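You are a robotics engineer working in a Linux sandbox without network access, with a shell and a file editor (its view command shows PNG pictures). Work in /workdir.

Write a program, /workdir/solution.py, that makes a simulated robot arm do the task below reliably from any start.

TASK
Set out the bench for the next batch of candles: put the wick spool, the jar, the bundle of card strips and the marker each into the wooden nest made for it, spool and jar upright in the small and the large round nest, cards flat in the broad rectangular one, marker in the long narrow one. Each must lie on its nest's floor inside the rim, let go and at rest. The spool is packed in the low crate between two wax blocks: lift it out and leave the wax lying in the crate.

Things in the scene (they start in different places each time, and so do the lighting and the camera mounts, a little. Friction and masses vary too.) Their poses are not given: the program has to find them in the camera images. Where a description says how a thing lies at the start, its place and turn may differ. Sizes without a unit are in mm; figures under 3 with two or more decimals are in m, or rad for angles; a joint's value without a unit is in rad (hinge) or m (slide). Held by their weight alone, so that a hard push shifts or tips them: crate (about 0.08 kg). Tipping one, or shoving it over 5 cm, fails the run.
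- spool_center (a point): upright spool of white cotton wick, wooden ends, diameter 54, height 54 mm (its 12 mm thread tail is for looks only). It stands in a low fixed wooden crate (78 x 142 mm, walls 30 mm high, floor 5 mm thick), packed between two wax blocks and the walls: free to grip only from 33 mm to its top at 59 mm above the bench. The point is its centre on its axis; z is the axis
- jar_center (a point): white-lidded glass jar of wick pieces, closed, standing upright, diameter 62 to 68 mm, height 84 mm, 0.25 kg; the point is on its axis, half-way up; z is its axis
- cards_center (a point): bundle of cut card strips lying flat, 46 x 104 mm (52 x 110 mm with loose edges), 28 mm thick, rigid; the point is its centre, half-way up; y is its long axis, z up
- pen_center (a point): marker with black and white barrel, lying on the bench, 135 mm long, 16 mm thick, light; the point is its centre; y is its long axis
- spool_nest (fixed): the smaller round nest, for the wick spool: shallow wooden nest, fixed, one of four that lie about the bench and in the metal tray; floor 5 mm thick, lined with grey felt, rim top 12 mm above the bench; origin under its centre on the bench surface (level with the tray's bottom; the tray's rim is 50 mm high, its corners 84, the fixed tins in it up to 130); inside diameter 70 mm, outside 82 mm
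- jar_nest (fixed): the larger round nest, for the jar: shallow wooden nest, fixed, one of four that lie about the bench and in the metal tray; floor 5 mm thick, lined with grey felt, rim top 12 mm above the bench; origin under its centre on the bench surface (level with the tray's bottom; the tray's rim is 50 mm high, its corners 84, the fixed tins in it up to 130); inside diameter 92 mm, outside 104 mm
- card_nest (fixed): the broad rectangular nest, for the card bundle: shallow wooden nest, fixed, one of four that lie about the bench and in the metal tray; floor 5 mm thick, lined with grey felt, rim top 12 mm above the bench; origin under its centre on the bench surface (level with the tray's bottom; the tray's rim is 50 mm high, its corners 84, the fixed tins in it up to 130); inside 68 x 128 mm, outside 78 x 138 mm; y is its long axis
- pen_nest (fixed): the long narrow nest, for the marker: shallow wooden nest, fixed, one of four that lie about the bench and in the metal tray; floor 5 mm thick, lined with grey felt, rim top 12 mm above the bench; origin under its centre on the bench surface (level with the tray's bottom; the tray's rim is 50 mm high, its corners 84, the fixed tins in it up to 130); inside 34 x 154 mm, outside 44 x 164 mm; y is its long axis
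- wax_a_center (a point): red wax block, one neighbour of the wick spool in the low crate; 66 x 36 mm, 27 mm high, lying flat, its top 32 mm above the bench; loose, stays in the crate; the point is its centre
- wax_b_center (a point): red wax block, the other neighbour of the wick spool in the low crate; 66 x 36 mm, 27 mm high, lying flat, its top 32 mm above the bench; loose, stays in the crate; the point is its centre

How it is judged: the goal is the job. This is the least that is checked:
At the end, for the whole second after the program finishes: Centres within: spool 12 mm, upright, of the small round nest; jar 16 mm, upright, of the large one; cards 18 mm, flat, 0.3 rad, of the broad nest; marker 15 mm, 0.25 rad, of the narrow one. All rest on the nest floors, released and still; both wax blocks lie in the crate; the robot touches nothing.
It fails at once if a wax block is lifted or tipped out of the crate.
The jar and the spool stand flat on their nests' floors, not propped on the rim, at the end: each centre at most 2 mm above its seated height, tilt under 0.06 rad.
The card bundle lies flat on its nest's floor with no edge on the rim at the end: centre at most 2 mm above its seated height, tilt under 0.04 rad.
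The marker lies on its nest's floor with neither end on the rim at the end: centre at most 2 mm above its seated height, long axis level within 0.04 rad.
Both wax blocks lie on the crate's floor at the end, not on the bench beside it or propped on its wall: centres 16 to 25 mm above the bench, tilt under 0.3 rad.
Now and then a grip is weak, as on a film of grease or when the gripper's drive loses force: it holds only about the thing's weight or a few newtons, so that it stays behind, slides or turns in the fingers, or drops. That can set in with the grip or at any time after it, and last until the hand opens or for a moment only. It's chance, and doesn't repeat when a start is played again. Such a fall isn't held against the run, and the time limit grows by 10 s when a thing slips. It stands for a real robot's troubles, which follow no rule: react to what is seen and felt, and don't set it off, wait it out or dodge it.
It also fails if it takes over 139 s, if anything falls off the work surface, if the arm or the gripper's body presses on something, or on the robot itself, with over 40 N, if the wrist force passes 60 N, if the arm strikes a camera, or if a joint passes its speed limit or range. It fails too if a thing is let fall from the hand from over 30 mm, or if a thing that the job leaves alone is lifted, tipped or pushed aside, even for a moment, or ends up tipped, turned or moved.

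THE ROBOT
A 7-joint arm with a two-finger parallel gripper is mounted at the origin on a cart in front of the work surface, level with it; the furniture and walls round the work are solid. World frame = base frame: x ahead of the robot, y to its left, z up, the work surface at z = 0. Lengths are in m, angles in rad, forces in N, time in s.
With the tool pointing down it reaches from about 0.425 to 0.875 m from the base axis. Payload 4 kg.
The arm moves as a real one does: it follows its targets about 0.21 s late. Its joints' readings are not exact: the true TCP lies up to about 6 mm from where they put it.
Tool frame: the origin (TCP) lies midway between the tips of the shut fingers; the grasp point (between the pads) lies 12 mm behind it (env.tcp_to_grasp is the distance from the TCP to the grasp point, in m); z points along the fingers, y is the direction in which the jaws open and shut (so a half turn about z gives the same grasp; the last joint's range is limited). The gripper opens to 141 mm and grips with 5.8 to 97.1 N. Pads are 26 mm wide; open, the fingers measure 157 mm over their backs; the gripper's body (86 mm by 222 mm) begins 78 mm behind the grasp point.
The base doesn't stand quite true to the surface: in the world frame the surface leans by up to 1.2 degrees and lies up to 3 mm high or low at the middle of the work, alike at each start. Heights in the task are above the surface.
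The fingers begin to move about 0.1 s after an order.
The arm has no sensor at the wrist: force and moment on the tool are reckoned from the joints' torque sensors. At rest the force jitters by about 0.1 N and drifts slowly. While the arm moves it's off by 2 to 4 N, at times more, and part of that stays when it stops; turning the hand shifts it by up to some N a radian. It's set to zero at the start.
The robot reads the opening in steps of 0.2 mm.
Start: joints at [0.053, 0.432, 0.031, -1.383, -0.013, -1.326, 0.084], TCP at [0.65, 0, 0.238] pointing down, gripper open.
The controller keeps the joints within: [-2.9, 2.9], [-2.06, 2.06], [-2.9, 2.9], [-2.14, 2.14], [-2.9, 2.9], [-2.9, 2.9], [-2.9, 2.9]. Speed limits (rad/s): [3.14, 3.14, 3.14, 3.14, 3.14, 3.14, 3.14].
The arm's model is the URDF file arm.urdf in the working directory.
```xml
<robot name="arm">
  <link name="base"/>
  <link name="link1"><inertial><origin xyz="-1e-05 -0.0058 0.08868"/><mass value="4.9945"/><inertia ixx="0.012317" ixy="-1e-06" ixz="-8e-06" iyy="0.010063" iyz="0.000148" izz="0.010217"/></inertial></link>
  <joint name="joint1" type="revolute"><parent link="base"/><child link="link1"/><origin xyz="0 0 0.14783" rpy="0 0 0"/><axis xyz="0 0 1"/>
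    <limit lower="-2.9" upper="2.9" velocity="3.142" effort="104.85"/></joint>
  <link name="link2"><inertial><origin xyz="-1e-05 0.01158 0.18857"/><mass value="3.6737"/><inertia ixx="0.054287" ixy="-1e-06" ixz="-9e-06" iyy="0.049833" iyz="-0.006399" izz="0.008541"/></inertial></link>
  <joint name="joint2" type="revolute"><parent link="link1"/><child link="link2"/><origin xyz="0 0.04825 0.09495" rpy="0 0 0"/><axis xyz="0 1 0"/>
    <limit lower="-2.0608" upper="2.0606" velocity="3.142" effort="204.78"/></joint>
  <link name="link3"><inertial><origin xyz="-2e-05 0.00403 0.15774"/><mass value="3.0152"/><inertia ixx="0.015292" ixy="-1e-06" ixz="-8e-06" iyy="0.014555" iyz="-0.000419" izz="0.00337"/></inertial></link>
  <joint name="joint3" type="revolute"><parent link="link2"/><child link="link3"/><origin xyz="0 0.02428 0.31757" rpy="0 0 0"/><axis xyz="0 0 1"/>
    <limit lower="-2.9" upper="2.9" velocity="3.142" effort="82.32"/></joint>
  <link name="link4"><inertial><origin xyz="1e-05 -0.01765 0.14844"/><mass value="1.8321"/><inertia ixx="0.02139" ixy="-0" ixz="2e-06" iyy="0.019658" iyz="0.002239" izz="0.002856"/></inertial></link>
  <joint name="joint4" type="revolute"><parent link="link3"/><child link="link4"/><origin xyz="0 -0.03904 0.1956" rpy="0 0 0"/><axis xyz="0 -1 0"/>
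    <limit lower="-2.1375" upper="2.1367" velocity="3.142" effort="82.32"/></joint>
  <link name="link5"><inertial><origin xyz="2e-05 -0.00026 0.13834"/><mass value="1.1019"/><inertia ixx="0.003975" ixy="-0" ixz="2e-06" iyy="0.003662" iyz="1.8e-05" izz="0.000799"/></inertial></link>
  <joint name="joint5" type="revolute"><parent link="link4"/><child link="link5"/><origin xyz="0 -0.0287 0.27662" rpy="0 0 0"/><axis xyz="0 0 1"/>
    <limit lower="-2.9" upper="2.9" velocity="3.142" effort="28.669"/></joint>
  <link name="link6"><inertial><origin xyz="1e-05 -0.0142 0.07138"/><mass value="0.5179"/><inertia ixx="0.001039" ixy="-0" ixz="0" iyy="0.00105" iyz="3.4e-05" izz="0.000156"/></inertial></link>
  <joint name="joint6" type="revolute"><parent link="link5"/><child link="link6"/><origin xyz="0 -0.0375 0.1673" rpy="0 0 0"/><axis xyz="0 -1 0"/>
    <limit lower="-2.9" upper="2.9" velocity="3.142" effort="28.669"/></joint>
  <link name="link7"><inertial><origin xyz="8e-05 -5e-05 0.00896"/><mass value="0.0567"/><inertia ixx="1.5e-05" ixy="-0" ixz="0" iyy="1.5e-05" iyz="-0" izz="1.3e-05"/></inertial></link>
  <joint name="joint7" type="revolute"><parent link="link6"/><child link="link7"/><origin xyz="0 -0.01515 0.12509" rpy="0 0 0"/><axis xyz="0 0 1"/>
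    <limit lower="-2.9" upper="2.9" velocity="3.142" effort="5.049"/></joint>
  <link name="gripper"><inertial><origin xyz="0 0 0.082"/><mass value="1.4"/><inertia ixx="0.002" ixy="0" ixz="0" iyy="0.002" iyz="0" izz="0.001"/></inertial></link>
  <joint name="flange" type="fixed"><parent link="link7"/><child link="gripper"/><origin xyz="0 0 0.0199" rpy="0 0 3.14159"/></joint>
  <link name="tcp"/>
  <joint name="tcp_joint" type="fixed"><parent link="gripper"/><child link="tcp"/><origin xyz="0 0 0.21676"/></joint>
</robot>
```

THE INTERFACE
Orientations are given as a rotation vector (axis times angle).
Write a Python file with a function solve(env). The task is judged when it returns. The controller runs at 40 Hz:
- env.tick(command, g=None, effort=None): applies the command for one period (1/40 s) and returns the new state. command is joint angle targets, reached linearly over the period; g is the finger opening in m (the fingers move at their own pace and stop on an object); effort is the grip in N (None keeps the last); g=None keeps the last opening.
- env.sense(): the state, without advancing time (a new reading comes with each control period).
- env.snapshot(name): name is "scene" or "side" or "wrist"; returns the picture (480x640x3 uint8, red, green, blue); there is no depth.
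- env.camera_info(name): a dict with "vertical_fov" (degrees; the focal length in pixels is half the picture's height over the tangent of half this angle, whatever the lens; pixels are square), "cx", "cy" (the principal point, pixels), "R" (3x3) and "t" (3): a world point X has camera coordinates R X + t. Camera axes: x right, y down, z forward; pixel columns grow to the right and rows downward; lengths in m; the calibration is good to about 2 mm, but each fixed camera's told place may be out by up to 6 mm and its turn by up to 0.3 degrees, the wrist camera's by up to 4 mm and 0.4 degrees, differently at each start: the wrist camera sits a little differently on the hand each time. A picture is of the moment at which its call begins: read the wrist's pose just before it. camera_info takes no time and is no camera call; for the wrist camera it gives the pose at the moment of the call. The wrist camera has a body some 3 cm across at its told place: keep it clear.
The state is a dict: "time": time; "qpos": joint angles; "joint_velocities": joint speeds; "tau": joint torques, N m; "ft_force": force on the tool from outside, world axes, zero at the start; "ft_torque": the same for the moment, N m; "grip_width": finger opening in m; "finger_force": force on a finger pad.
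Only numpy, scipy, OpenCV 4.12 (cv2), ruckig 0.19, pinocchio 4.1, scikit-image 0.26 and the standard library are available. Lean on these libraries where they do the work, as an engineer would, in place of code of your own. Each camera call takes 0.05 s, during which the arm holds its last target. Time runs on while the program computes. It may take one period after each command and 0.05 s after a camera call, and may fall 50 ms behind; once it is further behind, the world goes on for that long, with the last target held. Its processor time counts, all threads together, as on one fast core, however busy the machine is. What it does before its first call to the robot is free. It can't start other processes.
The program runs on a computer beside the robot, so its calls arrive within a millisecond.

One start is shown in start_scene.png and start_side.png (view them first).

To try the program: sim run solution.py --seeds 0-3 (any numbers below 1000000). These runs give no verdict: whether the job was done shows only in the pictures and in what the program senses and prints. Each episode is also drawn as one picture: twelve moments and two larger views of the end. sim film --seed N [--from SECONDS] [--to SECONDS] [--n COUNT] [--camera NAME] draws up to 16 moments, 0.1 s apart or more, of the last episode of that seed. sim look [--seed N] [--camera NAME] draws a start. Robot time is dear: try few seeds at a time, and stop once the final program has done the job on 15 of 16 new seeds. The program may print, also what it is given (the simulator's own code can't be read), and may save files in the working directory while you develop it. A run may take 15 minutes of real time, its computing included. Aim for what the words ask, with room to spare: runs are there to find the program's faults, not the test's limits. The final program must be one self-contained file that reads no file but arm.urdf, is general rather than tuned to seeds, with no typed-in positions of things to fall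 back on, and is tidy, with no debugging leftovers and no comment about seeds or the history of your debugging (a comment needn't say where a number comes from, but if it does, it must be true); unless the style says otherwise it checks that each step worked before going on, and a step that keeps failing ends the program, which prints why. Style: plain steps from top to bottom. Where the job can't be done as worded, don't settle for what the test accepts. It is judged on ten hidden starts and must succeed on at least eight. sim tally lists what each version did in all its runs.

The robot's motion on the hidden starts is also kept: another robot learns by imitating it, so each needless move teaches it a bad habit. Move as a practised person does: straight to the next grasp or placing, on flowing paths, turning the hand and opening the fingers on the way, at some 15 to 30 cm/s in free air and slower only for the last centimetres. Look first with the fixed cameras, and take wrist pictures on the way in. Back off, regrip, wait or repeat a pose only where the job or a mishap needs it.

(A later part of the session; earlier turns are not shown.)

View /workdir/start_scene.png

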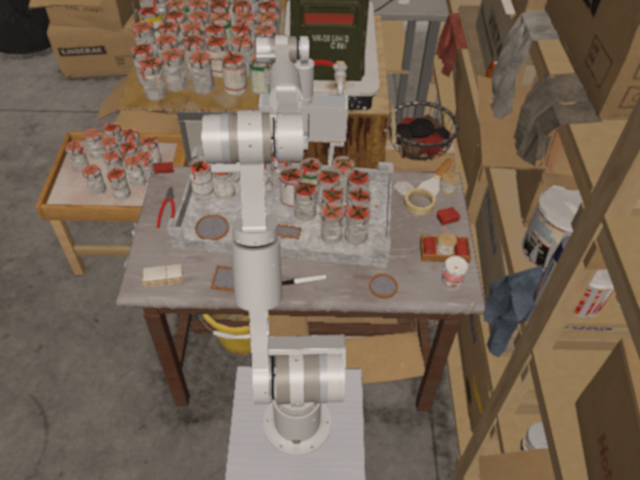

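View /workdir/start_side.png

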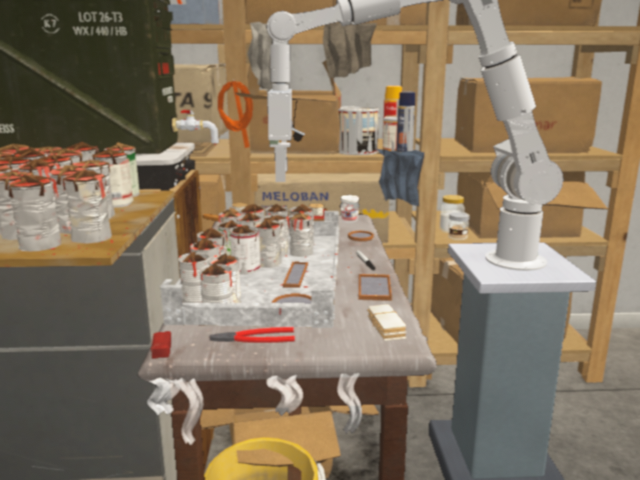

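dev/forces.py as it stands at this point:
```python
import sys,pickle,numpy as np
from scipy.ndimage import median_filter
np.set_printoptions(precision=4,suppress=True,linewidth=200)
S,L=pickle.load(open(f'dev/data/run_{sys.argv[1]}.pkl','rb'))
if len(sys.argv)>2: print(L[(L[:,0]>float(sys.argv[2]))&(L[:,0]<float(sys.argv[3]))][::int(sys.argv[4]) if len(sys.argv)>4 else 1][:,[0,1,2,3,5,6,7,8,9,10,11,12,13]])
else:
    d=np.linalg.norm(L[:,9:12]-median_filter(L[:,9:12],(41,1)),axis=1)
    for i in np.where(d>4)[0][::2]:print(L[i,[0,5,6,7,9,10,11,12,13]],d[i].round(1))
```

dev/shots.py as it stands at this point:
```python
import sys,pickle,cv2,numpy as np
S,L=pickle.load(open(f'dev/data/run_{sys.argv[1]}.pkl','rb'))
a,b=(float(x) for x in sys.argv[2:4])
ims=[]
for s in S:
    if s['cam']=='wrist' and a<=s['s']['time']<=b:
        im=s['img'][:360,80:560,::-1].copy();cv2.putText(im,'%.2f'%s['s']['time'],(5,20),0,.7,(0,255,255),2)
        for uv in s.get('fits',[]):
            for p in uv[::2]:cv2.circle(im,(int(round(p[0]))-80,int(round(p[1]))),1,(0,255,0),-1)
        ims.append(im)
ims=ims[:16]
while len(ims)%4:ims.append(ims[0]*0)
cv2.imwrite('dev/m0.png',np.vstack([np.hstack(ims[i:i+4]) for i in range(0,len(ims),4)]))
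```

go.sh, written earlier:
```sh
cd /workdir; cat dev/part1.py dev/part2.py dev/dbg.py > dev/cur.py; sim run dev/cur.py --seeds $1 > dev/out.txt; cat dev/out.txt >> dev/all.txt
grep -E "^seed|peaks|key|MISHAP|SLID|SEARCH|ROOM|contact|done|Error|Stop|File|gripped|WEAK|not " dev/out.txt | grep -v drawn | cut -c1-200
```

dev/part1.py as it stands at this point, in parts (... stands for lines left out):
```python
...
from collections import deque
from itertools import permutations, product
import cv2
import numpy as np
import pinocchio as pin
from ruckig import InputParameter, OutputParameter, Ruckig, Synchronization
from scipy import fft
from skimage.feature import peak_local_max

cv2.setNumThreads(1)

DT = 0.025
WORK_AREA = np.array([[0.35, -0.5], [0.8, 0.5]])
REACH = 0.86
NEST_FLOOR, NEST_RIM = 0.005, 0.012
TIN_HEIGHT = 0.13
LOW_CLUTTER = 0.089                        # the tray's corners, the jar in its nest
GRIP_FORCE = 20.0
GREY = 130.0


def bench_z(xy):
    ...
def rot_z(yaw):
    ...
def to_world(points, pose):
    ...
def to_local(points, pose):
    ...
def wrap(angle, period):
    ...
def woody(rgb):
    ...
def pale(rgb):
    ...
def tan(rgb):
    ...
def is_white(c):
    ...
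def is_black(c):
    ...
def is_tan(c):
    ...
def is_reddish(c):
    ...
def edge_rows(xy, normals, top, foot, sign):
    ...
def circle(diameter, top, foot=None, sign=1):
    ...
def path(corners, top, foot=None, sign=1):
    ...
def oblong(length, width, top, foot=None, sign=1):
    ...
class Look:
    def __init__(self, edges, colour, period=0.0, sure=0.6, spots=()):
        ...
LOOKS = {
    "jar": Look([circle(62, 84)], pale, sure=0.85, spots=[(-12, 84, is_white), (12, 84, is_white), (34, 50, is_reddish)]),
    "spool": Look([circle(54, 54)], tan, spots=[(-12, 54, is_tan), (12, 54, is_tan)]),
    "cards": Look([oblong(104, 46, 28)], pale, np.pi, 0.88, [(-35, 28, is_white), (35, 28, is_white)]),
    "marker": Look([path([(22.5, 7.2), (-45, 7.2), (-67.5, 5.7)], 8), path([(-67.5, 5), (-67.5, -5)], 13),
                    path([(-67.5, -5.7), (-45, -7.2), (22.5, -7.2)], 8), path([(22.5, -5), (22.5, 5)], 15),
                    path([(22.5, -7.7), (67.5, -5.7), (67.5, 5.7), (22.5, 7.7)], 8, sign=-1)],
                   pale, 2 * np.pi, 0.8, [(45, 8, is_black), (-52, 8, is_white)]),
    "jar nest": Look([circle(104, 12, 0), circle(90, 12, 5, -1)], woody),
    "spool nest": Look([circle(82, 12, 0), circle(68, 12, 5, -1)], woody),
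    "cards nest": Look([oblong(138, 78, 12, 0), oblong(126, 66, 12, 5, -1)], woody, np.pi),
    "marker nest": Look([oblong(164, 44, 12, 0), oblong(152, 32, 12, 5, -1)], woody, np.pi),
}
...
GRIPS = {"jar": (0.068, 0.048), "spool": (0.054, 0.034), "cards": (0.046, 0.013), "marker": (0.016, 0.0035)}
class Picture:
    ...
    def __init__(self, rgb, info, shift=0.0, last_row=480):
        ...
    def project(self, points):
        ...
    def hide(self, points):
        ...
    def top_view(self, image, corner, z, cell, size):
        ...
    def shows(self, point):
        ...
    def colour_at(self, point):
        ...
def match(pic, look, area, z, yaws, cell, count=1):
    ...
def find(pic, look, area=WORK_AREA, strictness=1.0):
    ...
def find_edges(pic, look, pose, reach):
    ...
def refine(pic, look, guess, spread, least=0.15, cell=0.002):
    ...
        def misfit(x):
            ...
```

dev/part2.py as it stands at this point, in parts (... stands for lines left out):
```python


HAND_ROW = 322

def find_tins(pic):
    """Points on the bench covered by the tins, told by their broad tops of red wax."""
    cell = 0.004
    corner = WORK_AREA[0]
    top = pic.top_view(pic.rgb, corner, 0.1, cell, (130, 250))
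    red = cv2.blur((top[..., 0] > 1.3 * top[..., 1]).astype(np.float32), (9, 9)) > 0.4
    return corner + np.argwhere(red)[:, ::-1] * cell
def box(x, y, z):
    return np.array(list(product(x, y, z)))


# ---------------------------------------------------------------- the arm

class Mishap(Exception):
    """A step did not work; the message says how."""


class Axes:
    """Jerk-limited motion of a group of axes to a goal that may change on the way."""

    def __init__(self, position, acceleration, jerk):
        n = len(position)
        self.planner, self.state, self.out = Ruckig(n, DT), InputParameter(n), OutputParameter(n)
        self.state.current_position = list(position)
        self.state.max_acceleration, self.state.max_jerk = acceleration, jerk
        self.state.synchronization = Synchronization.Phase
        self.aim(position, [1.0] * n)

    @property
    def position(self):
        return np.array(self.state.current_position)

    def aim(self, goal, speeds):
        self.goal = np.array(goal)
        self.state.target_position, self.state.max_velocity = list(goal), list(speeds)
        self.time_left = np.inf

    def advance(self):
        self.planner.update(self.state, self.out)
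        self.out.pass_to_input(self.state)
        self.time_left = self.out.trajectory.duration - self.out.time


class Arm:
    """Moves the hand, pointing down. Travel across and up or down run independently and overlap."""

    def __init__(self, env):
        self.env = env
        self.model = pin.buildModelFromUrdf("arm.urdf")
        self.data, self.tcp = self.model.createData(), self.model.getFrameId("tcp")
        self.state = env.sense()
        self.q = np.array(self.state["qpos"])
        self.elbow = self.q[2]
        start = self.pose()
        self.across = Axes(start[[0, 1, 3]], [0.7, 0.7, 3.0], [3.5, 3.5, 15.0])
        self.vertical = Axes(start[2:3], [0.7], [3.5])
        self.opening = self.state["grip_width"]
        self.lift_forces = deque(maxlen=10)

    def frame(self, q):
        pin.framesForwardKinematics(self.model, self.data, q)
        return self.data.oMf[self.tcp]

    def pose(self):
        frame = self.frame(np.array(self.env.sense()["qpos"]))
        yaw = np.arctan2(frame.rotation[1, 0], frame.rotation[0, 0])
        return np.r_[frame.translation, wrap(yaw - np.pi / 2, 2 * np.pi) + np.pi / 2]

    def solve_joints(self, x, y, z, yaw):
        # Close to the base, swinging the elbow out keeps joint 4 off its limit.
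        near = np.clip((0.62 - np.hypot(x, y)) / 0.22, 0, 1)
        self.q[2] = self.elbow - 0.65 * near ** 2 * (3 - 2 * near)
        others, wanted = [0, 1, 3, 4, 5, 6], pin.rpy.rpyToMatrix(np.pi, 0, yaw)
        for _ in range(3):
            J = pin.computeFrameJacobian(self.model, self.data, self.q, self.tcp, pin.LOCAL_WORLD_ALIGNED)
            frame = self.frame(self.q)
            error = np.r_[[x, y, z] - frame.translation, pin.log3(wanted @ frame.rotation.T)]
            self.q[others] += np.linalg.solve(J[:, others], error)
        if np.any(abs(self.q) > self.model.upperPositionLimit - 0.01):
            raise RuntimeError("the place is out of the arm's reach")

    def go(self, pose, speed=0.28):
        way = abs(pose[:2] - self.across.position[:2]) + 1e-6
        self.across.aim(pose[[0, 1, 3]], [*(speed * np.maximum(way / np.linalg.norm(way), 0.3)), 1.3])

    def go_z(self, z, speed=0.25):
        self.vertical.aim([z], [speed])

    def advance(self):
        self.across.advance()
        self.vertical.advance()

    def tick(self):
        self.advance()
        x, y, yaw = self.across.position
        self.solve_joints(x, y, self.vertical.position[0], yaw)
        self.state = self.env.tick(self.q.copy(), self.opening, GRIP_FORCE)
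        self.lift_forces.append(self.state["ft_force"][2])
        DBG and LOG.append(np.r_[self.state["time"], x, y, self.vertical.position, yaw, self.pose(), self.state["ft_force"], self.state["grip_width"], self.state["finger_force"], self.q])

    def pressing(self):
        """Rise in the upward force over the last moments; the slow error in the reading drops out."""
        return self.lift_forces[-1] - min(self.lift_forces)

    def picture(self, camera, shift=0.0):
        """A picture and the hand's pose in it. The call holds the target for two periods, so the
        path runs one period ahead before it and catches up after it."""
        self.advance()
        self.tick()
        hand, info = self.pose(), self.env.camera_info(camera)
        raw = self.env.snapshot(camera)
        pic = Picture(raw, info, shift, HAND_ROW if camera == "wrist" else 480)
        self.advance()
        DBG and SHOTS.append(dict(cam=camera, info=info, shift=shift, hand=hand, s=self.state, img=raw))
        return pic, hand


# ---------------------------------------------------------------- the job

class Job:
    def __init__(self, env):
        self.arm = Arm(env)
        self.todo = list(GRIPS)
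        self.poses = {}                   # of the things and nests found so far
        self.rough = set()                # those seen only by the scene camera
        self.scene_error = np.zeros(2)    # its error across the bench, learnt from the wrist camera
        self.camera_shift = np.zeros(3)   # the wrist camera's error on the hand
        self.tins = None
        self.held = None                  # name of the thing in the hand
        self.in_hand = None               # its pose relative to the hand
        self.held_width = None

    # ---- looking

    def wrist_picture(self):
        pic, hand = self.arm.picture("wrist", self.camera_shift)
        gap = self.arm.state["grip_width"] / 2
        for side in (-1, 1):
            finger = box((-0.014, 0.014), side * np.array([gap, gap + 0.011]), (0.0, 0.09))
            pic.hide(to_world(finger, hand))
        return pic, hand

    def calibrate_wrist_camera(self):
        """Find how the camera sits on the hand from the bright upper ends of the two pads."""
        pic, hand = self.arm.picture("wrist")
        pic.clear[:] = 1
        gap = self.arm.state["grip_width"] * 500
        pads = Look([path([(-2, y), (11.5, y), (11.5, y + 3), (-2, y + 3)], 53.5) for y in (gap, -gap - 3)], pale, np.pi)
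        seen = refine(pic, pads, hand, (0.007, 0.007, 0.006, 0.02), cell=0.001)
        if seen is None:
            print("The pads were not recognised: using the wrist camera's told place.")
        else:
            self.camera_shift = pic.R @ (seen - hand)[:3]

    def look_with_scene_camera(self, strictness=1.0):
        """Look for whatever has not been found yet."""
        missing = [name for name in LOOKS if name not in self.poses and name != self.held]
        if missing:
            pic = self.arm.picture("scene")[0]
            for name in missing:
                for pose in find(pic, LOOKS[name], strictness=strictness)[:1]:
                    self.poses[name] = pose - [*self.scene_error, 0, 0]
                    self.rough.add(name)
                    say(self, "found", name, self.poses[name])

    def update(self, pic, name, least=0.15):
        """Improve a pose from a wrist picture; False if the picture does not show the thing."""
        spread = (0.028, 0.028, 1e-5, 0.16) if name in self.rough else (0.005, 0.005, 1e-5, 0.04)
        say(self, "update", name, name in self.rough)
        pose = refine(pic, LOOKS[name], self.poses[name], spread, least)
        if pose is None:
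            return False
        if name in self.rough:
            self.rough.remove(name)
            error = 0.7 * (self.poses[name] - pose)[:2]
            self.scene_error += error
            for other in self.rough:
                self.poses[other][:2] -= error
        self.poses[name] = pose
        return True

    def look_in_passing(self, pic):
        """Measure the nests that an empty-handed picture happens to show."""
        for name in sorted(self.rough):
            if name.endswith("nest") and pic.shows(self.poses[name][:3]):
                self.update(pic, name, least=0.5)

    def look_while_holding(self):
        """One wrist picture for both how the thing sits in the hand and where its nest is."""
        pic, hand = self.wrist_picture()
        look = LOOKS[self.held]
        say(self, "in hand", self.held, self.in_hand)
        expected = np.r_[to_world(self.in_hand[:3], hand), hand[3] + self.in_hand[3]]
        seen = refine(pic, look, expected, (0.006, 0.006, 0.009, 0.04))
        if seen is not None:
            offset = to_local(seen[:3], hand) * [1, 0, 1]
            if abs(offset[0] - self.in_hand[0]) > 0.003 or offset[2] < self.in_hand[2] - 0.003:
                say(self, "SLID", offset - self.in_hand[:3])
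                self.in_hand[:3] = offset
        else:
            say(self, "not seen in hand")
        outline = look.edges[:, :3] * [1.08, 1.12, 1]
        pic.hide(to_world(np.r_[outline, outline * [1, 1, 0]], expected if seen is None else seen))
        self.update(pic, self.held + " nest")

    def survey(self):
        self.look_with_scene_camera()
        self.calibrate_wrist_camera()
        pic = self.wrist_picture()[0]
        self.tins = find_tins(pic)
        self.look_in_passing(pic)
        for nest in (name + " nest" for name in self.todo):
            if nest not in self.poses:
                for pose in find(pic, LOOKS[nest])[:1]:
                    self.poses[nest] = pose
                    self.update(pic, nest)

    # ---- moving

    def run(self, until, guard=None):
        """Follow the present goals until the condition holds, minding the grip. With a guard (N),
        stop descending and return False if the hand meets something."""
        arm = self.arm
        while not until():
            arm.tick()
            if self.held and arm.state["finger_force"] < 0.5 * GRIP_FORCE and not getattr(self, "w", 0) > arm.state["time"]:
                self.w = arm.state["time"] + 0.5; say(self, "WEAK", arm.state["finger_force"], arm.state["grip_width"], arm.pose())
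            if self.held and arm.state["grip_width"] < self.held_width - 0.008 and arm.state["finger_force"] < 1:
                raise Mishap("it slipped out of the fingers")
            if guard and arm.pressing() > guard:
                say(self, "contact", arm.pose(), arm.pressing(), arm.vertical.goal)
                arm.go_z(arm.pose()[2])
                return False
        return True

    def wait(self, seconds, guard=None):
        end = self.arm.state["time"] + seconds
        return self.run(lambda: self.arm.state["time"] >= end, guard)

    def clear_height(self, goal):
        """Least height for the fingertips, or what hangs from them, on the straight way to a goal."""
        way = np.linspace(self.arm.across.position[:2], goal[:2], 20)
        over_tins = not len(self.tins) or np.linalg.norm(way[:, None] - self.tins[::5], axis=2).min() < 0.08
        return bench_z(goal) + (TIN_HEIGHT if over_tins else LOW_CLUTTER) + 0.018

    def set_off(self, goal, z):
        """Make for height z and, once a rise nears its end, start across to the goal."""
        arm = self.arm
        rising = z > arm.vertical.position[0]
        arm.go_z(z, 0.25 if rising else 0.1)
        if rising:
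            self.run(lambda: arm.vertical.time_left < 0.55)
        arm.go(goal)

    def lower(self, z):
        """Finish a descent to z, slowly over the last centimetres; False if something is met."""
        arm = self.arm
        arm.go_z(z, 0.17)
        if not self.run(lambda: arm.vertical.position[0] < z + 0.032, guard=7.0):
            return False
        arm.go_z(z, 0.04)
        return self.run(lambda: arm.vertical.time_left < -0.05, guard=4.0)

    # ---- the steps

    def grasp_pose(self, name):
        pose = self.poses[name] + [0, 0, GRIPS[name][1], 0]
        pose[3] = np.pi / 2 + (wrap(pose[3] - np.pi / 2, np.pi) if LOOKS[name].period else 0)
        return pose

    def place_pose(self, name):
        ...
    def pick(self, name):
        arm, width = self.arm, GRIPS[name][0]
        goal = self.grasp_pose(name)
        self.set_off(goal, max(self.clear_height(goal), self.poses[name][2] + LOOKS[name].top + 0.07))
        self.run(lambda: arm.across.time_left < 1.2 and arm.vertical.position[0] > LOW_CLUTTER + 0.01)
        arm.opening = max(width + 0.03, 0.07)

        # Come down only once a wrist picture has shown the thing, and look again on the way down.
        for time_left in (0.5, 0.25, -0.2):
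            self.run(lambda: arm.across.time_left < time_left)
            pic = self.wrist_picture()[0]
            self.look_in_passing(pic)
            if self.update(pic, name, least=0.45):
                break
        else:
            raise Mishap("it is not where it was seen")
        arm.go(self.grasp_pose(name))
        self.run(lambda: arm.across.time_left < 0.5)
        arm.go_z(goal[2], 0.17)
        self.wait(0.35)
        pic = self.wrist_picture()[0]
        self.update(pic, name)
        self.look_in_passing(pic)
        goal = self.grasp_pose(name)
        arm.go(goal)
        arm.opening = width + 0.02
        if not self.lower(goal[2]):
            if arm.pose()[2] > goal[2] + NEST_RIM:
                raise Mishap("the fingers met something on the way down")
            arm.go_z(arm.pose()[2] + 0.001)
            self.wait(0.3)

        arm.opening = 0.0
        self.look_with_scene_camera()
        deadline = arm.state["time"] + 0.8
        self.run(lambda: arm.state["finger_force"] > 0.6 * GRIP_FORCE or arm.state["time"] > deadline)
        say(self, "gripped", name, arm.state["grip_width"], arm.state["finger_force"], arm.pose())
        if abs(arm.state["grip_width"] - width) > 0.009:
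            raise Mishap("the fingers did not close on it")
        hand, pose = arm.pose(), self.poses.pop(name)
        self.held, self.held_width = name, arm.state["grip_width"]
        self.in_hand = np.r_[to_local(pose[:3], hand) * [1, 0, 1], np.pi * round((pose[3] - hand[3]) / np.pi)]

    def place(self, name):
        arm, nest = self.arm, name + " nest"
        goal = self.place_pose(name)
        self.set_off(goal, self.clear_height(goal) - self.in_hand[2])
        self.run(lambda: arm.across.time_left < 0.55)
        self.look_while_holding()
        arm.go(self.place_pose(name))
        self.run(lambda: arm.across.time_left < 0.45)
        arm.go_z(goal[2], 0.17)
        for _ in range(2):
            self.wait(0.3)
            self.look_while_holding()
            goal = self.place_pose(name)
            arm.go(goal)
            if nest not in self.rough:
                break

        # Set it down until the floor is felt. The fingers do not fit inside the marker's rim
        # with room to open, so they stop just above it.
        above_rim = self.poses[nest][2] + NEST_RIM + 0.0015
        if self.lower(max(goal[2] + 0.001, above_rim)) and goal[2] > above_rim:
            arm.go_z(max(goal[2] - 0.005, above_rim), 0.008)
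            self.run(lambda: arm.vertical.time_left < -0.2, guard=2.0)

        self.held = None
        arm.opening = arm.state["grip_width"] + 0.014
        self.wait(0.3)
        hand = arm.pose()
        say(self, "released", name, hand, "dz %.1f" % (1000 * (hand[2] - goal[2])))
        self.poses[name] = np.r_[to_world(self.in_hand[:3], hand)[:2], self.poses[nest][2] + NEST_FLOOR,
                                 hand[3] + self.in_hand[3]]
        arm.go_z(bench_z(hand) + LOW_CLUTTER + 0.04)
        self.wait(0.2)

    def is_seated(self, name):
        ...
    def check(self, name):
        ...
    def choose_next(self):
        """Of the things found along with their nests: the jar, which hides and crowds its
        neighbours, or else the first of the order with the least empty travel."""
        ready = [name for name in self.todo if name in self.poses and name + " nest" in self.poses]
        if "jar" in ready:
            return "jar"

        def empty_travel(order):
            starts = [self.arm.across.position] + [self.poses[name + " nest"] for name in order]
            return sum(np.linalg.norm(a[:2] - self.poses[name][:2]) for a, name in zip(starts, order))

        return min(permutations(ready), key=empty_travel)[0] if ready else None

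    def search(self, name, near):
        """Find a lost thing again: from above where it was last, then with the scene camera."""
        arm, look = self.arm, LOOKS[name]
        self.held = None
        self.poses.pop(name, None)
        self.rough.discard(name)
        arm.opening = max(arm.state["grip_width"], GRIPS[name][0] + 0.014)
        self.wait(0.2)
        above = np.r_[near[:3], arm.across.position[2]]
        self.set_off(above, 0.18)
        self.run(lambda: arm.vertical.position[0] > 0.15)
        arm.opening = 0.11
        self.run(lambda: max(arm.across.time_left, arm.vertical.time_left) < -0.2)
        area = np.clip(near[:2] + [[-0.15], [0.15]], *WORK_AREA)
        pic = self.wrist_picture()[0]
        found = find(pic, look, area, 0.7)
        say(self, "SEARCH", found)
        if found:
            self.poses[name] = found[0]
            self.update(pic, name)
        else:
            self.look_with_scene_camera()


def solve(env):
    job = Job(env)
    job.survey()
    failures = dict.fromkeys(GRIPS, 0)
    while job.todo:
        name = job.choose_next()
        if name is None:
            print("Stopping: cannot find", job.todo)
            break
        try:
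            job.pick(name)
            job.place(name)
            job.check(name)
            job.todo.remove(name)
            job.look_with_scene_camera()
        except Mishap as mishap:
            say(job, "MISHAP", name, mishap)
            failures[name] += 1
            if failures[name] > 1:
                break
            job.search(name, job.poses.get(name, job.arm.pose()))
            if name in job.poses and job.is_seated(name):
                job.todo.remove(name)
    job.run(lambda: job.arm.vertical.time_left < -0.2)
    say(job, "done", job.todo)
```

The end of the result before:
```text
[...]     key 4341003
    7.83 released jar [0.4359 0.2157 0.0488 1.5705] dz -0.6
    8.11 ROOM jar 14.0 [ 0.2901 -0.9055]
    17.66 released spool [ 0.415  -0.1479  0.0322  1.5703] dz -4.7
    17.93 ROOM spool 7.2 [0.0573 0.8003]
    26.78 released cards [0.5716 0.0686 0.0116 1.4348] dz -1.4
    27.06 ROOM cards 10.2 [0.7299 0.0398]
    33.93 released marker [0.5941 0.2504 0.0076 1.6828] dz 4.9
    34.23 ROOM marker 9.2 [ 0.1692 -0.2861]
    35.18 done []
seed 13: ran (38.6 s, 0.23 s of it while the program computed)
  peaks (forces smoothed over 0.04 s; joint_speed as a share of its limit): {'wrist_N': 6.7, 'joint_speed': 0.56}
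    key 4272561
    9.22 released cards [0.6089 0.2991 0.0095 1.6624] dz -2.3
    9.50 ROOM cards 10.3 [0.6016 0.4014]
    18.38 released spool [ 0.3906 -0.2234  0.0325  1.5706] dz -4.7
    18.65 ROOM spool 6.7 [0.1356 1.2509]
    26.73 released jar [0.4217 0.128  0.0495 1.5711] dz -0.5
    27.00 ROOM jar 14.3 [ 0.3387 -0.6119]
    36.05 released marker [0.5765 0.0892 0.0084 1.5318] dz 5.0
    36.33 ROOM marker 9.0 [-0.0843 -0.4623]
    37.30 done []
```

```bash
cd /workdir; python dev/forces.py 4560366; python dev/forces.py 4186357; python dev/forces.py 4560366 26.4 28.3 3; python dev/shots.py 4560366 25 28.6; mv dev/m0.png dev/m1.png;  python dev/shots.py 4186357 32 36; python -c "
import cv2,numpy as np;cv2.imwrite('dev/m0.png',np.vstack([cv2.imread('dev/m1.png'),cv2.imread('dev/m0.png')]))"; grep -A1 "update marker nest" dev/out.txt | head -40; grep drawn dev/out.txt
```

View /workdir/dev/m0.png

```text
[21.1083  0.4063  0.1722  0.0504 -2.2949 -5.4265  5.9285  0.0638 19.9999] 5.2
[21.1583  0.4062  0.1722  0.0503 -3.2234 -5.6969 11.0797  0.0638 20.0001] 10.3
[35.4333  0.4038 -0.1678  0.0158 -2.1976 -4.0949  7.2294  0.046  20.0213] 7.5
[35.4833  0.4038 -0.1678  0.0158 -2.8461 -3.7214 13.6405  0.046  20.056 ] 14.0
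[  7.525    0.4036  -0.189    0.0508 -10.3802  -4.887    5.2386   0.065   20.0001] 6.5
[  7.575    0.4036  -0.189    0.0508 -11.282   -4.5142  10.1855   0.065   20.0001] 11.4
[ 16.775    0.5897   0.0847   0.013  -11.0154  -4.1069   3.8669   0.046   19.9798] 4.9
[ 16.825    0.59     0.0846   0.0129 -11.0421  -4.2388   5.945    0.046   19.9825] 6.9
[[26.4083  0.5616  0.3105  0.1046  0.5143  0.3322  0.1063  1.6745 -0.2855 -4.2885 -0.1122  0.0151 19.9854]
 [26.4833  0.5744  0.3058  0.1035  0.5325  0.3235  0.1067  1.6785 -1.165  -4.3581 -0.2837  0.0151 19.9855]
 [26.5583  0.5833  0.3026  0.1     0.5499  0.3149  0.1066  1.6807 -0.4445 -4.1676  0.0275  0.0151 19.9853]
 [26.6333  0.5882  0.2999  0.0928  0.5657  0.3067  0.1057  1.681  -0.4792 -5.0554  0.2569  0.0151 19.9857]
 [26.7583  0.5905  0.2978  0.0742  0.5807  0.3016  0.0986  1.6885 -1.1916 -3.8817  0.929   0.0151 19.9856]
 [26.8333  0.5905  0.2978  0.0615  0.5849  0.2992  0.0906  1.6921 -1.7684 -4.8649  0.9079  0.0151 19.9857]
 [26.9083  0.5912  0.2979  0.0488  0.5878  0.2985  0.0813  1.6954 -1.426  -3.9786  0.4792  0.0151 19.9858]
 [26.9833  0.5916  0.2979  0.0361  0.5905  0.2992  0.0705  1.6991 -0.8357 -4.5783  0.2159  0.0151 19.9855]
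 [27.0583  0.5917  0.2979  0.0245  0.592   0.2998  0.058   1.7024 -0.2165 -5.1654 -0.4944  0.0151 19.9853]
 [27.1333  0.5917  0.2979  0.0154  0.592   0.2996  0.0452  1.7046  0.0168 -4.9512  0.0011  0.0151 19.9856]
 [27.2083  0.5917  0.2979  0.0099  0.5914  0.2991  0.0333  1.7059 -0.9041 -4.8273 -0.6261  0.0151 19.9856]
 [27.2833  0.5917  0.2979  0.0083  0.5906  0.2985  0.0234  1.7065 -2.1246 -5.2531 -0.707   0.0151 19.9865]
 [27.3583  0.5917  0.2979  0.0093  0.5906  0.2984  0.0164  1.7068 -1.6219 -4.9076 -0.7403  0.0151 19.9852]
 [27.4333  0.5917  0.2979  0.0114  0.5908  0.2983  0.0126  1.7069 -1.7841 -4.9354 -0.6597  0.0151 19.9855]
 [27.5083  0.5917  0.2979  0.0132  0.5911  0.2984  0.0115  1.7069 -1.752  -5.0826 -0.24    0.0151 19.9853]
 [27.5833  0.5917  0.2979  0.0132  0.5913  0.2984  0.0116  1.7069 -1.4815 -5.0176  0.3864  0.0151 19.9854]
 [27.6583  0.5917  0.2979  0.0114  0.5913  0.2984  0.0115  1.7071 -1.7436 -5.0495  0.2273  0.0151 19.9854]
 [27.7333  0.5917  0.2979  0.009   0.5911  0.2986  0.0115  1.7073 -1.8502 -5.2102 -0.2189  0.0151 19.9854]
 [27.8083  0.5917  0.2979  0.0075  0.5912  0.299   0.0115  1.7078 -1.731  -5.2262  0.0673  0.0151 19.9851]
 [27.8833  0.5917  0.2979  0.0073  0.5914  0.2996  0.0108  1.7085 -1.7294 -5.2092 -0.1963  0.0151 19.9857]
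 [27.9583  0.5917  0.2979  0.0073  0.5909  0.3001  0.0095  1.7094 -1.6607 -5.1624 -0.0863  0.0151 19.9856]
 [28.0333  0.5917  0.2979  0.0073  0.5905  0.3006  0.0086  1.7104 -1.7075 -5.2063  0.0729  0.0151 19.9855]
 [28.1083  0.5917  0.2979  0.0073  0.5902  0.3012  0.0081  1.7112 -2.2006 -4.1601  0.0612  0.0208  0.    ]
 [28.1833  0.5917  0.2979  0.0073  0.5908  0.3001  0.0078  1.7099 -1.9002 -5.2098 -0.2139  0.0272  0.    ]
 [28.2583  0.5917  0.2979  0.0073  0.5912  0.2992  0.0076  1.7085 -1.5958 -5.0983 -0.3973  0.0287  0.    ]]
    0.42 update marker nest True
       refine view 0.91 agreed 0.75 moved [ 4.5 -4.7 -0.   0.5]
--
    32.83 update marker nest False
       refine view 0.67 agreed 0.36 moved [ 3.5  2.7 -0.   5.4]
--
    33.23 update marker nest False
       refine view 0.49 agreed 0.38 moved [ 3.2 -0.4 -0.   2.8]
--
    0.41 update marker nest False
       refine view 0.96 agreed 0.79 moved [-2.5  2.7  0.  19. ]
--
    26.33 update marker nest False
       refine view 0.64 agreed 0.32 moved [ 0.5  4.8 -0.  10.6]
--
    26.73 update marker nest False
       refine view 0.47 agreed 0.34 moved [ 1.2  0.2 -0.   7. ]
--
    0.46 update marker nest True
       refine view 0.84 agreed 0.78 moved [  3.2 -13.9  -0.    3.1]
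--
    31.76 update marker nest False
       refine view 0.94 agreed 0.79 moved [-0.2  3.5 -0.   0.6]
--
    32.16 update marker nest False
       refine view 0.58 agreed 0.57 moved [ 1.  -1.1 -0.  -1.1]
--
    0.40 update marker nest False
       refine view 0.95 agreed 0.82 moved [-1.6  3.1 -0.   7.3]
--
    33.88 update marker nest False
       refine view 0.84 agreed 0.84 moved [-0.6  1.8 -0.   4.8]
--
    34.30 update marker nest False
       refine view 0.47 agreed 0.47 moved [ 0.6 -0.6 -0.  -0. ]
seed 0 drawn, picture: /workdir/pics/film_37_0.png
seed 5 drawn, picture: /workdir/pics/film_37_5.png
seed 9 drawn, picture: /workdir/pics/film_37_9.png
seed 13 drawn, picture: /workdir/pics/film_37_13.png
```

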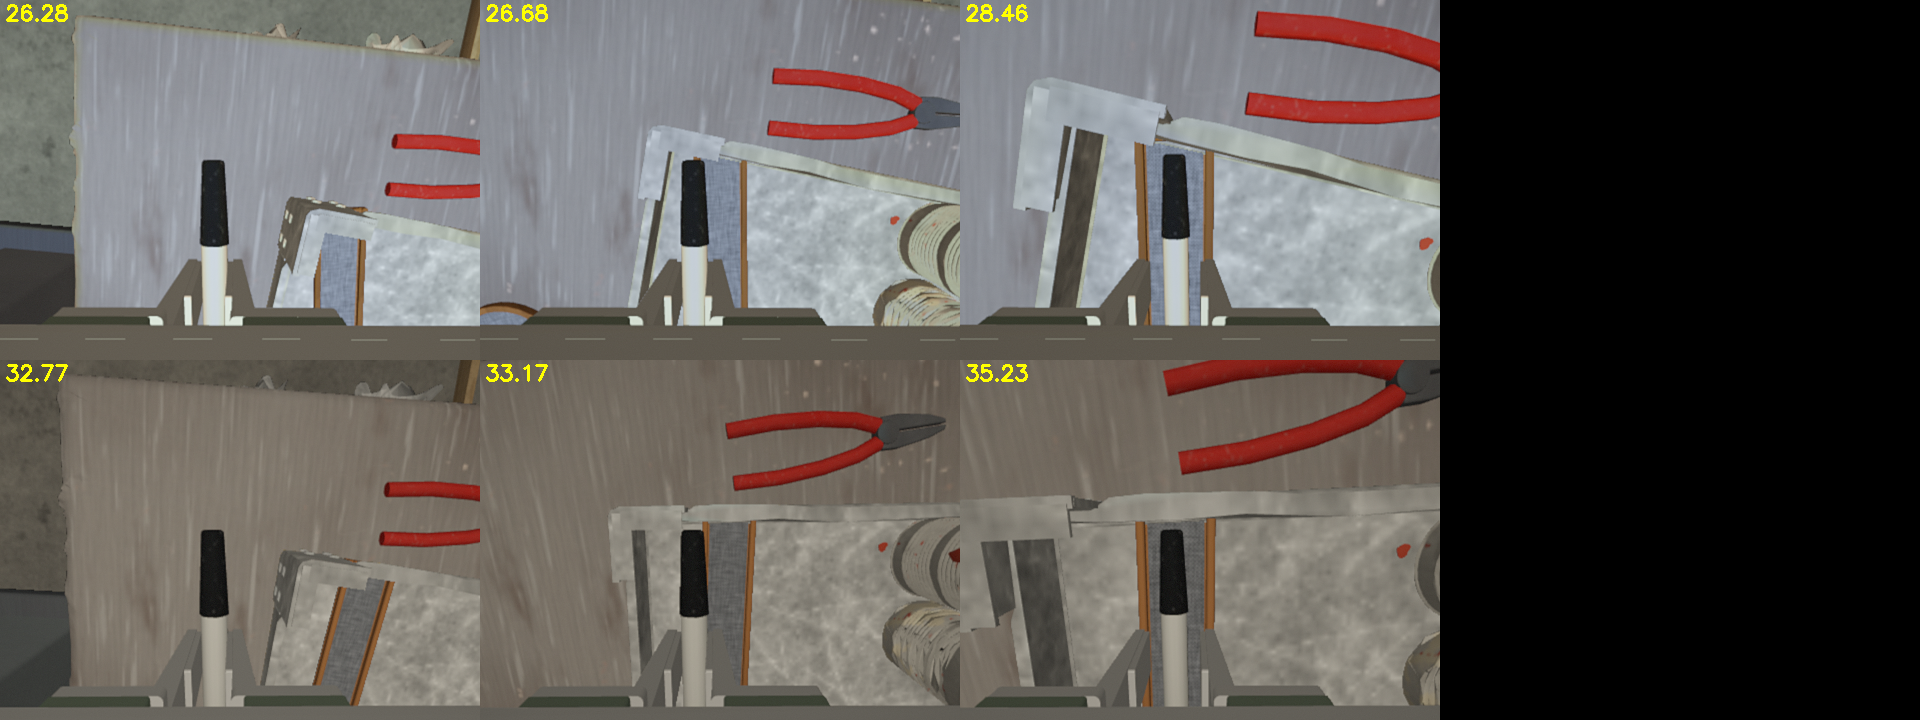

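```bash
cd /workdir; python - <<'E'
s=open('dev/part1.py').read()
s=s.replace("NEST_FLOOR, NEST_RIM = 0.005, 0.012","FLOOR = 0.005                              # of the nests and of the crate\nNEST_RIM = 0.012")
open('dev/part1.py','w').write(s)
s=open('dev/part2.py').read()
def R(a,b,n=1):
    global s
    assert s.count(a)>=1,a
    s=s.replace(a,b)
def between(a,b,new):
    global s
    i=s.index(a);j=s.index(b,i);s=s[:i]+new+s[j:]
R("NEST_FLOOR","FLOOR")
R('''    def aim(self, goal, speeds):
        self.goal = np.array(goal)
''','''    def aim(self, goal, speeds, end_speed=0.0):
        self.state.target_velocity = [end_speed] * len(goal)
''')
R(", arm.vertical.goal)",")")
between("    def solve_joints","    def go(self",'''    def joints_for(self, pose):
        """Joint angles near the present ones that give this pose, or None if out of range."""
        q, others, wanted = self.q.copy(), [0, 1, 3, 4, 5, 6], pin.rpy.rpyToMatrix(np.pi, 0, pose[3])
        q[6] -= pose[3] - self.yaw
        # Close to the base, swinging the elbow out keeps joint 4 off its limit.
        near = np.clip((0.62 - np.hypot(*pose[:2])) / 0.22, 0, 1)
        q[2] = self.elbow - 0.65 * near ** 2 * (3 - 2 * near)
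        for _ in range(30):
            J = pin.computeFrameJacobian(self.model, self.data, q, self.tcp, pin.LOCAL_WORLD_ALIGNED)
            frame = self.frame(q)
            error = np.r_[pose[:3] - frame.translation, pin.log3(wanted @ frame.rotation.T)]
            if abs(error).max() < 1e-6:
                return q if np.all(abs(q) < self.model.upperPositionLimit - 0.01) else None
            step = np.linalg.solve(J[:, others], error)
            q[others] += step / max(1, abs(step).max() / 0.3)
        return None

''')
R('''        start = self.pose()
''','''        start = self.pose()
        self.yaw = start[3]
''')
R('''        self.solve_joints(x, y, self.vertical.position[0], yaw)
''','''        q = self.joints_for(np.array([x, y, self.vertical.position[0], yaw]))
        if q is None:
            raise GiveUp("the way leads out of the arm's reach")
        self.q, self.yaw = q, yaw
''')
R('''    def go_z(self, z, speed=0.25):
        self.vertical.aim([z], [speed])
''','''    def go_z(self, z, speed=0.25, end_speed=0.0):
        self.vertical.aim([z], [speed], end_speed)

    def descend(self, z):
        """Come down briskly, to pass a centimetre above z at a slow pace."""
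        self.go_z(z + 0.012, 0.18, -SLOW)
''')
R('''class Axes:''','''class GiveUp(Exception):
    """The job cannot go on; the message says why."""


class Axes:''')
R("HAND_ROW = 322\n","HAND_ROW = 322\nSLOW, CREEP = 0.035, 0.008\n")
between("    def lower(self","    # ---- the steps",'''    def finish_descent(self, z, end_speed=0.0):
        """Go on down to z, slowly over the last centimetre; False if something is met."""
        arm = self.arm
        if not self.run(lambda: arm.vertical.time_left < DT, guard=7.0):
            return False
        arm.go_z(z, 1.01 * SLOW, end_speed)
        return self.run(lambda: arm.vertical.time_left < (DT if end_speed else -0.1), guard=4.0)

    def wrist_turn(self, pose, long_axis):
        """The hand's yaw for lying along an axis. It keeps the wrist camera on the left, away from the
        shelves, unless the last joint cannot turn that far."""
        yaw = np.pi / 2 + wrap(long_axis - np.pi / 2, np.pi)
        for yaw in (yaw, yaw - np.pi):
            if self.arm.joints_for(np.r_[pose[:3], yaw + 0.15]) is not None:
                return yaw
        raise GiveUp("the place is out of the arm's reach")

''')
between("    def grasp_pose","    def pick(",'''    def grasp_pose(self, name, yaw):
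        pose = self.poses[name]
        if LOOKS[name].period:
            yaw += wrap(pose[3] - yaw, np.pi)
        return np.r_[pose[:2], pose[2] + GRIPS[name][1], yaw]

    def place_pose(self, name, yaw, short=0.0):
        """The hand's pose that seats the held thing, or stays short of that along the nest."""
        nest = self.poses[name + " nest"]
        if LOOKS[name].period:
            yaw += wrap(nest[3] - yaw, np.pi)
        outward = rot_z(yaw)[:, 0] * np.sign(np.sin(yaw) * nest[1])
        return np.r_[nest[:3] + [0, 0, FLOOR] - rot_z(yaw) @ self.in_hand[:3] - short * outward, yaw]

''')
R('''        goal = self.grasp_pose(name)
        self.set_off''','''        goal = self.grasp_pose(name, np.pi / 2)
        goal[3] = yaw = self.wrist_turn(goal, goal[3])
        self.set_off''')
R("self.grasp_pose(name)","self.grasp_pose(name, yaw)")
R('''        arm.go_z(goal[2], 0.17)
        self.wait(0.35)''','''        arm.descend(goal[2])
        self.wait(0.35)''')
R("if not self.lower(goal[2]):","if not self.finish_descent(goal[2]):")
between("        goal = self.place_pose(name)\n        self.set_off","        self.held = None\n        arm.opening = arm.state",'''        goal = self.place_pose(name, np.pi / 2)
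        yaw = self.wrist_turn(goal, goal[3])
        # Far out to the side, the lip of the tray's end wall can hang over the end of the
        # marker's nest: there the marker comes in on a slant.
        short = 0.012 if name == "marker" and abs(goal[1]) > 0.25 else 0.0
        self.set_off(self.place_pose(name, yaw, short), self.clear_height(goal) - self.in_hand[2])
        self.run(lambda: arm.across.time_left < 0.55)
        self.look_while_holding()
        arm.go(self.place_pose(name, yaw, short))
        self.run(lambda: arm.across.time_left < 0.45)

        # The fingers have no room to open inside the marker's nest, so they never go below a rim.
        above_rim = self.poses[nest][2] + NEST_RIM + 0.0015
        arm.descend(max(self.place_pose(name, yaw)[2], above_rim))
        for _ in range(2):
            self.wait(0.3)
            self.look_while_holding()
            goal = self.place_pose(name, yaw)
            arm.go(self.place_pose(name, yaw, short))
            if nest not in self.rough:
                break
        arm.descend(max(goal[2], above_rim))
        if short:
            self.run(lambda: arm.vertical.position[0] < above_rim + 0.035)
            arm.go(goal)
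        if goal[2] < above_rim + 0.002:
            self.finish_descent(max(goal[2], above_rim))
        elif self.finish_descent(goal[2] + 0.0005, -CREEP):
            arm.go_z(max(goal[2] - 0.006, above_rim), 1.01 * CREEP)
            self.run(lambda: arm.vertical.time_left < -0.2, guard=2.0)

''')
R('''                    self.poses[name] = pose - [*self.scene_error, 0, 0]
''','''                    self.poses[name] = self.on_its_floor(name, pose - [*self.scene_error, 0, 0])
''')
R('''    def look_with_scene_camera(''','''    def on_its_floor(self, name, pose):
        """Raise a thing found on the bench if it is over the floor of the crate or of a nest."""
        if name == "spool" and self.crate is None:
            self.crate = pose
        floors = [p for n, p in self.poses.items() if n.endswith("nest")] + [self.crate] * (name == "spool")
        raised = name in GRIPS and any(np.linalg.norm((pose - floor)[:2]) < 0.035 for floor in floors)
        return pose + [0, 0, FLOOR * raised, 0]

    def look_with_scene_camera(''')
R("        self.tins = None\n","        self.tins = None\n        self.crate = None                 # where the spool was first seen\n")
between("    def search(self","def solve(env)",'''    def look_from_aside(self):
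        """Swing the arm to the other side of the bench, so that the scene camera sees what it hid."""
        arm = self.arm
        aside = np.array([0.55, 0.35 if arm.across.position[1] < 0 else -0.35, 0, np.pi / 2])
        self.set_off(aside, 0.18)
        self.run(lambda: arm.across.time_left < -0.1)
        self.look_with_scene_camera(strictness=0.85)

    def search(self, name):
        """Find a thing again after a mishap: from above where it was last, or with the scene camera."""
        arm = self.arm
        near = self.poses.pop(name, arm.pose())
        self.rough.discard(name)
        self.held = None
        above = np.r_[near[:3], arm.across.position[2]]
        if arm.opening == 0:
            arm.go(above)
            arm.opening = GRIPS[name][0] + 0.014
        self.set_off(above, 0.18)
        self.run(lambda: arm.vertical.position[0] > 0.15)
        arm.opening = 0.11
        self.run(lambda: max(arm.across.time_left, arm.vertical.time_left) < -0.2)
        pic = self.wrist_picture()[0]
        for pose in find(pic, LOOKS[name], np.clip(near[:2] + [[-0.2], [0.2]], *WORK_AREA), strictness=0.7):
            self.poses[name] = self.on_its_floor(name, pose)
            say(self, "SEARCH", self.poses[name])
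            if self.update(pic, name, least=0.45):
                return
        self.poses.pop(name, None)
        self.look_with_scene_camera()


''')
s=s[:s.index("def solve(env)")]+'''def solve(env):
    job = Job(env)
    mishaps = dict.fromkeys(GRIPS, 0)
    try:
        job.survey()
        while job.todo:
            name = job.choose_next()
            try:
                job.pick(name)
                job.place(name)
                job.check(name)
                job.todo.remove(name)
                job.look_with_scene_camera()
            except Mishap as mishap:
                say(job, "MISHAP", name, mishap)
                mishaps[name] += 1
                if mishaps[name] > 3:
                    raise GiveUp(f"the {name} keeps failing: {mishap}")
                job.search(name)
                if name in job.poses and name not in job.rough and job.is_seated(name):
                    job.todo.remove(name)
        job.run(lambda: job.arm.vertical.time_left < -0.2)
        say(job, "done", job.todo)
    except GiveUp as reason:
        print(f"Stopping: {reason}.")
'''
between('''        ready = [name for name in self.todo''','''        if "jar" in ready''','''        for looks_left in (2, 1, 0):
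            ready = [name for name in self.todo if name in self.poses and name + " nest" in self.poses]
            if ready:
                break
            if not looks_left:
                missing = ", ".join(name for name in LOOKS if name not in self.poses)
                raise GiveUp(f"cannot find, standing or lying as it should: {missing}")
            self.look_from_aside()
''')
R("[0] if ready else None","[0]")
open('dev/part2.py','w').write(s)
E
bash dev/go.sh 2-4,7,8,23
```

```text
seed 2: ran (33.32 s, 0.2 s of it while the program computed)
  peaks (forces smoothed over 0.04 s; joint_speed as a share of its limit): {'wrist_N': 11.94, 'joint_speed': 0.47}
    key 4255522
    9.90 released jar [0.6373 0.254  0.045  1.5711] dz -1.5
    10.18 ROOM jar 13.4 [ 1.5854 -0.1497]
    16.85 released cards [0.5831 0.0971 0.0114 1.4631] dz -1.2
    17.12 ROOM cards 10.2 [0.7258 0.1816]
    23.12 released marker [ 0.3877 -0.2168  0.0118  1.6187] dz 5.0
    23.40 ROOM marker 8.6 [0.8599 0.0914]
    30.85 released spool [0.4427 0.161  0.0343 1.5708] dz -1.2
    31.12 ROOM spool 7.6 [0.4356 0.0191]
    32.02 done []
seed 3: ran (36.61 s, 0.33 s of it while the program computed)
  peaks (forces smoothed over 0.04 s; joint_speed as a share of its limit): {'wrist_N': 15.92, 'joint_speed': 0.35}
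    key 4372536
    4.73 WEAK 0.0 0.057592 [0.4163 0.3495 0.081  1.5697]
    4.76 MISHAP jar it slipped out of the fingers
    6.26 SEARCH [ 0.419   0.3508 -0.0039  1.4248]
    6.26 ROOM jar -180.5 [-183.1933   68.2185]
    11.38 released jar [0.6044 0.2819 0.0456 1.5734] dz -1.2
    11.66 ROOM jar 13.1 [-0.18    1.8918]
    19.66 released marker [ 0.3929 -0.1898  0.0115  1.751 ] dz 5.0
    19.93 ROOM marker 8.3 [-0.842  -0.9261]
    25.78 WEAK 8.441276550292969 0.046 [0.5779 0.0678 0.1582 1.5919]
    27.66 released cards [0.582  0.0954 0.0141 1.5721] dz 1.3
    27.93 ROOM cards 9.8 [1.0904 0.766 ]
    34.13 released spool [0.4063 0.173  0.034  1.5705] dz -1.8
    34.41 ROOM spool 7.5 [0.2122 0.433 ]
    35.31 done []
seed 4: ran (34.53 s, 0.28 s of it while the program computed)
  peaks (forces smoothed over 0.04 s; joint_speed as a share of its limit): {'wrist_N': 12.6, 'joint_speed': 0.55}
    key 4340381
    9.23 released jar [0.6389 0.2809 0.0469 1.5715] dz 0.4
    9.51 ROOM jar 13.5 [ 1.5219 -0.1779]
    16.78 released spool [ 0.4106 -0.1849  0.0359  1.5703] dz -1.0
    17.06 ROOM spool 7.5 [ 0.5363 -0.0108]
    25.96 released cards [0.585  0.1262 0.0111 1.565 ] dz -1.5
    26.23 ROOM cards 10.0 [0.9526 0.602 ]
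    31.98 released marker [0.4127 0.094  0.0106 1.52  ] dz 5.0
    32.26 ROOM marker 8.9 [-0.4112  0.4047]
    33.23 done []
seed 7: ran (40.26 s, 0.16 s of it while the program computed)
  peaks (forces smoothed over 0.04 s; joint_speed as a share of its limit): {'wrist_N': 15.27, 'joint_speed': 0.32}
    key 4469196
    7.38 released spool [0.651  0.2564 0.0309 1.5724] dz -1.4
    7.66 ROOM spool 6.8 [0.3224 1.1367]
    14.66 released cards [ 0.4011 -0.1873  0.0142  1.5064] dz -1.8
    14.93 ROOM cards 10.2 [0.6381 1.2061]
    28.16 released jar [0.421  0.173  0.0488 1.5708] dz -1.0
    28.43 ROOM jar 14.4 [0.5174 0.1939]
    37.66 released marker [0.5875 0.0819 0.0081 1.5939] dz 5.0
    37.93 ROOM marker 8.4 [1.1713 0.3559]
    38.91 done []
seed 8: ran (37.64 s, 0.24 s of it while the program computed)
  peaks (forces smoothed over 0.04 s; joint_speed as a share of its limit): {'wrist_N': 10.87, 'joint_speed': 0.51}
    key 4550127
    4.49 WEAK 6.390750064801978 0.014352 [ 0.5777 -0.3776 -0.0006  1.4593]
    4.79 MISHAP marker it slipped out of the fingers
    5.89 SEARCH [ 0.581  -0.377  -0.0042  1.44  ]
    5.89 ROOM marker -187.5 [190.2256 -95.0915]
    12.44 released jar [0.4258 0.1369 0.048  1.5708] dz -1.6
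    12.72 ROOM jar 14.3 [ 0.3676 -0.5474]
    20.32 released marker [ 0.3894 -0.2795  0.0118  1.5362] dz 4.9
    20.59 ROOM marker 9.3 [-0.17   -0.0755]
    28.19 released cards [0.6009 0.1104 0.0109 1.4942] dz -1.5
    28.47 ROOM cards 9.9 [1.0686 0.4599]
    35.17 released spool [0.6191 0.2595 0.0313 1.5724] dz -1.3
    35.44 ROOM spool 6.3 [ 0.3051 -1.7029]
    36.34 done []
seed 23: ran (34.88 s, 0.17 s of it while the program computed)
  peaks (forces smoothed over 0.04 s; joint_speed as a share of its limit): {'wrist_N': 13.99, 'joint_speed': 0.45}
    key 4213739
    7.53 not seen in hand
    9.40 released jar [0.5759 0.0922 0.0467 1.5708] dz -1.1
    9.68 ROOM jar 11.9 [1.4513 2.698 ]
    16.80 released spool [0.6005 0.2131 0.0305 1.5712] dz -2.5
    17.07 ROOM spool 7.0 [0.7296 0.6825]
    23.00 SLID [ 0.0055 -0.      0.0001]
    24.48 released cards [ 0.3913 -0.247   0.015   1.5202] dz -1.1
    24.75 ROOM cards 7.0 [ 0.4882 -4.9641]
    32.33 released marker [0.379  0.3003 0.0105 1.5222] dz 5.0
    32.62 ROOM marker 9.2 [-0.0111  0.2932]
    33.58 done []
```

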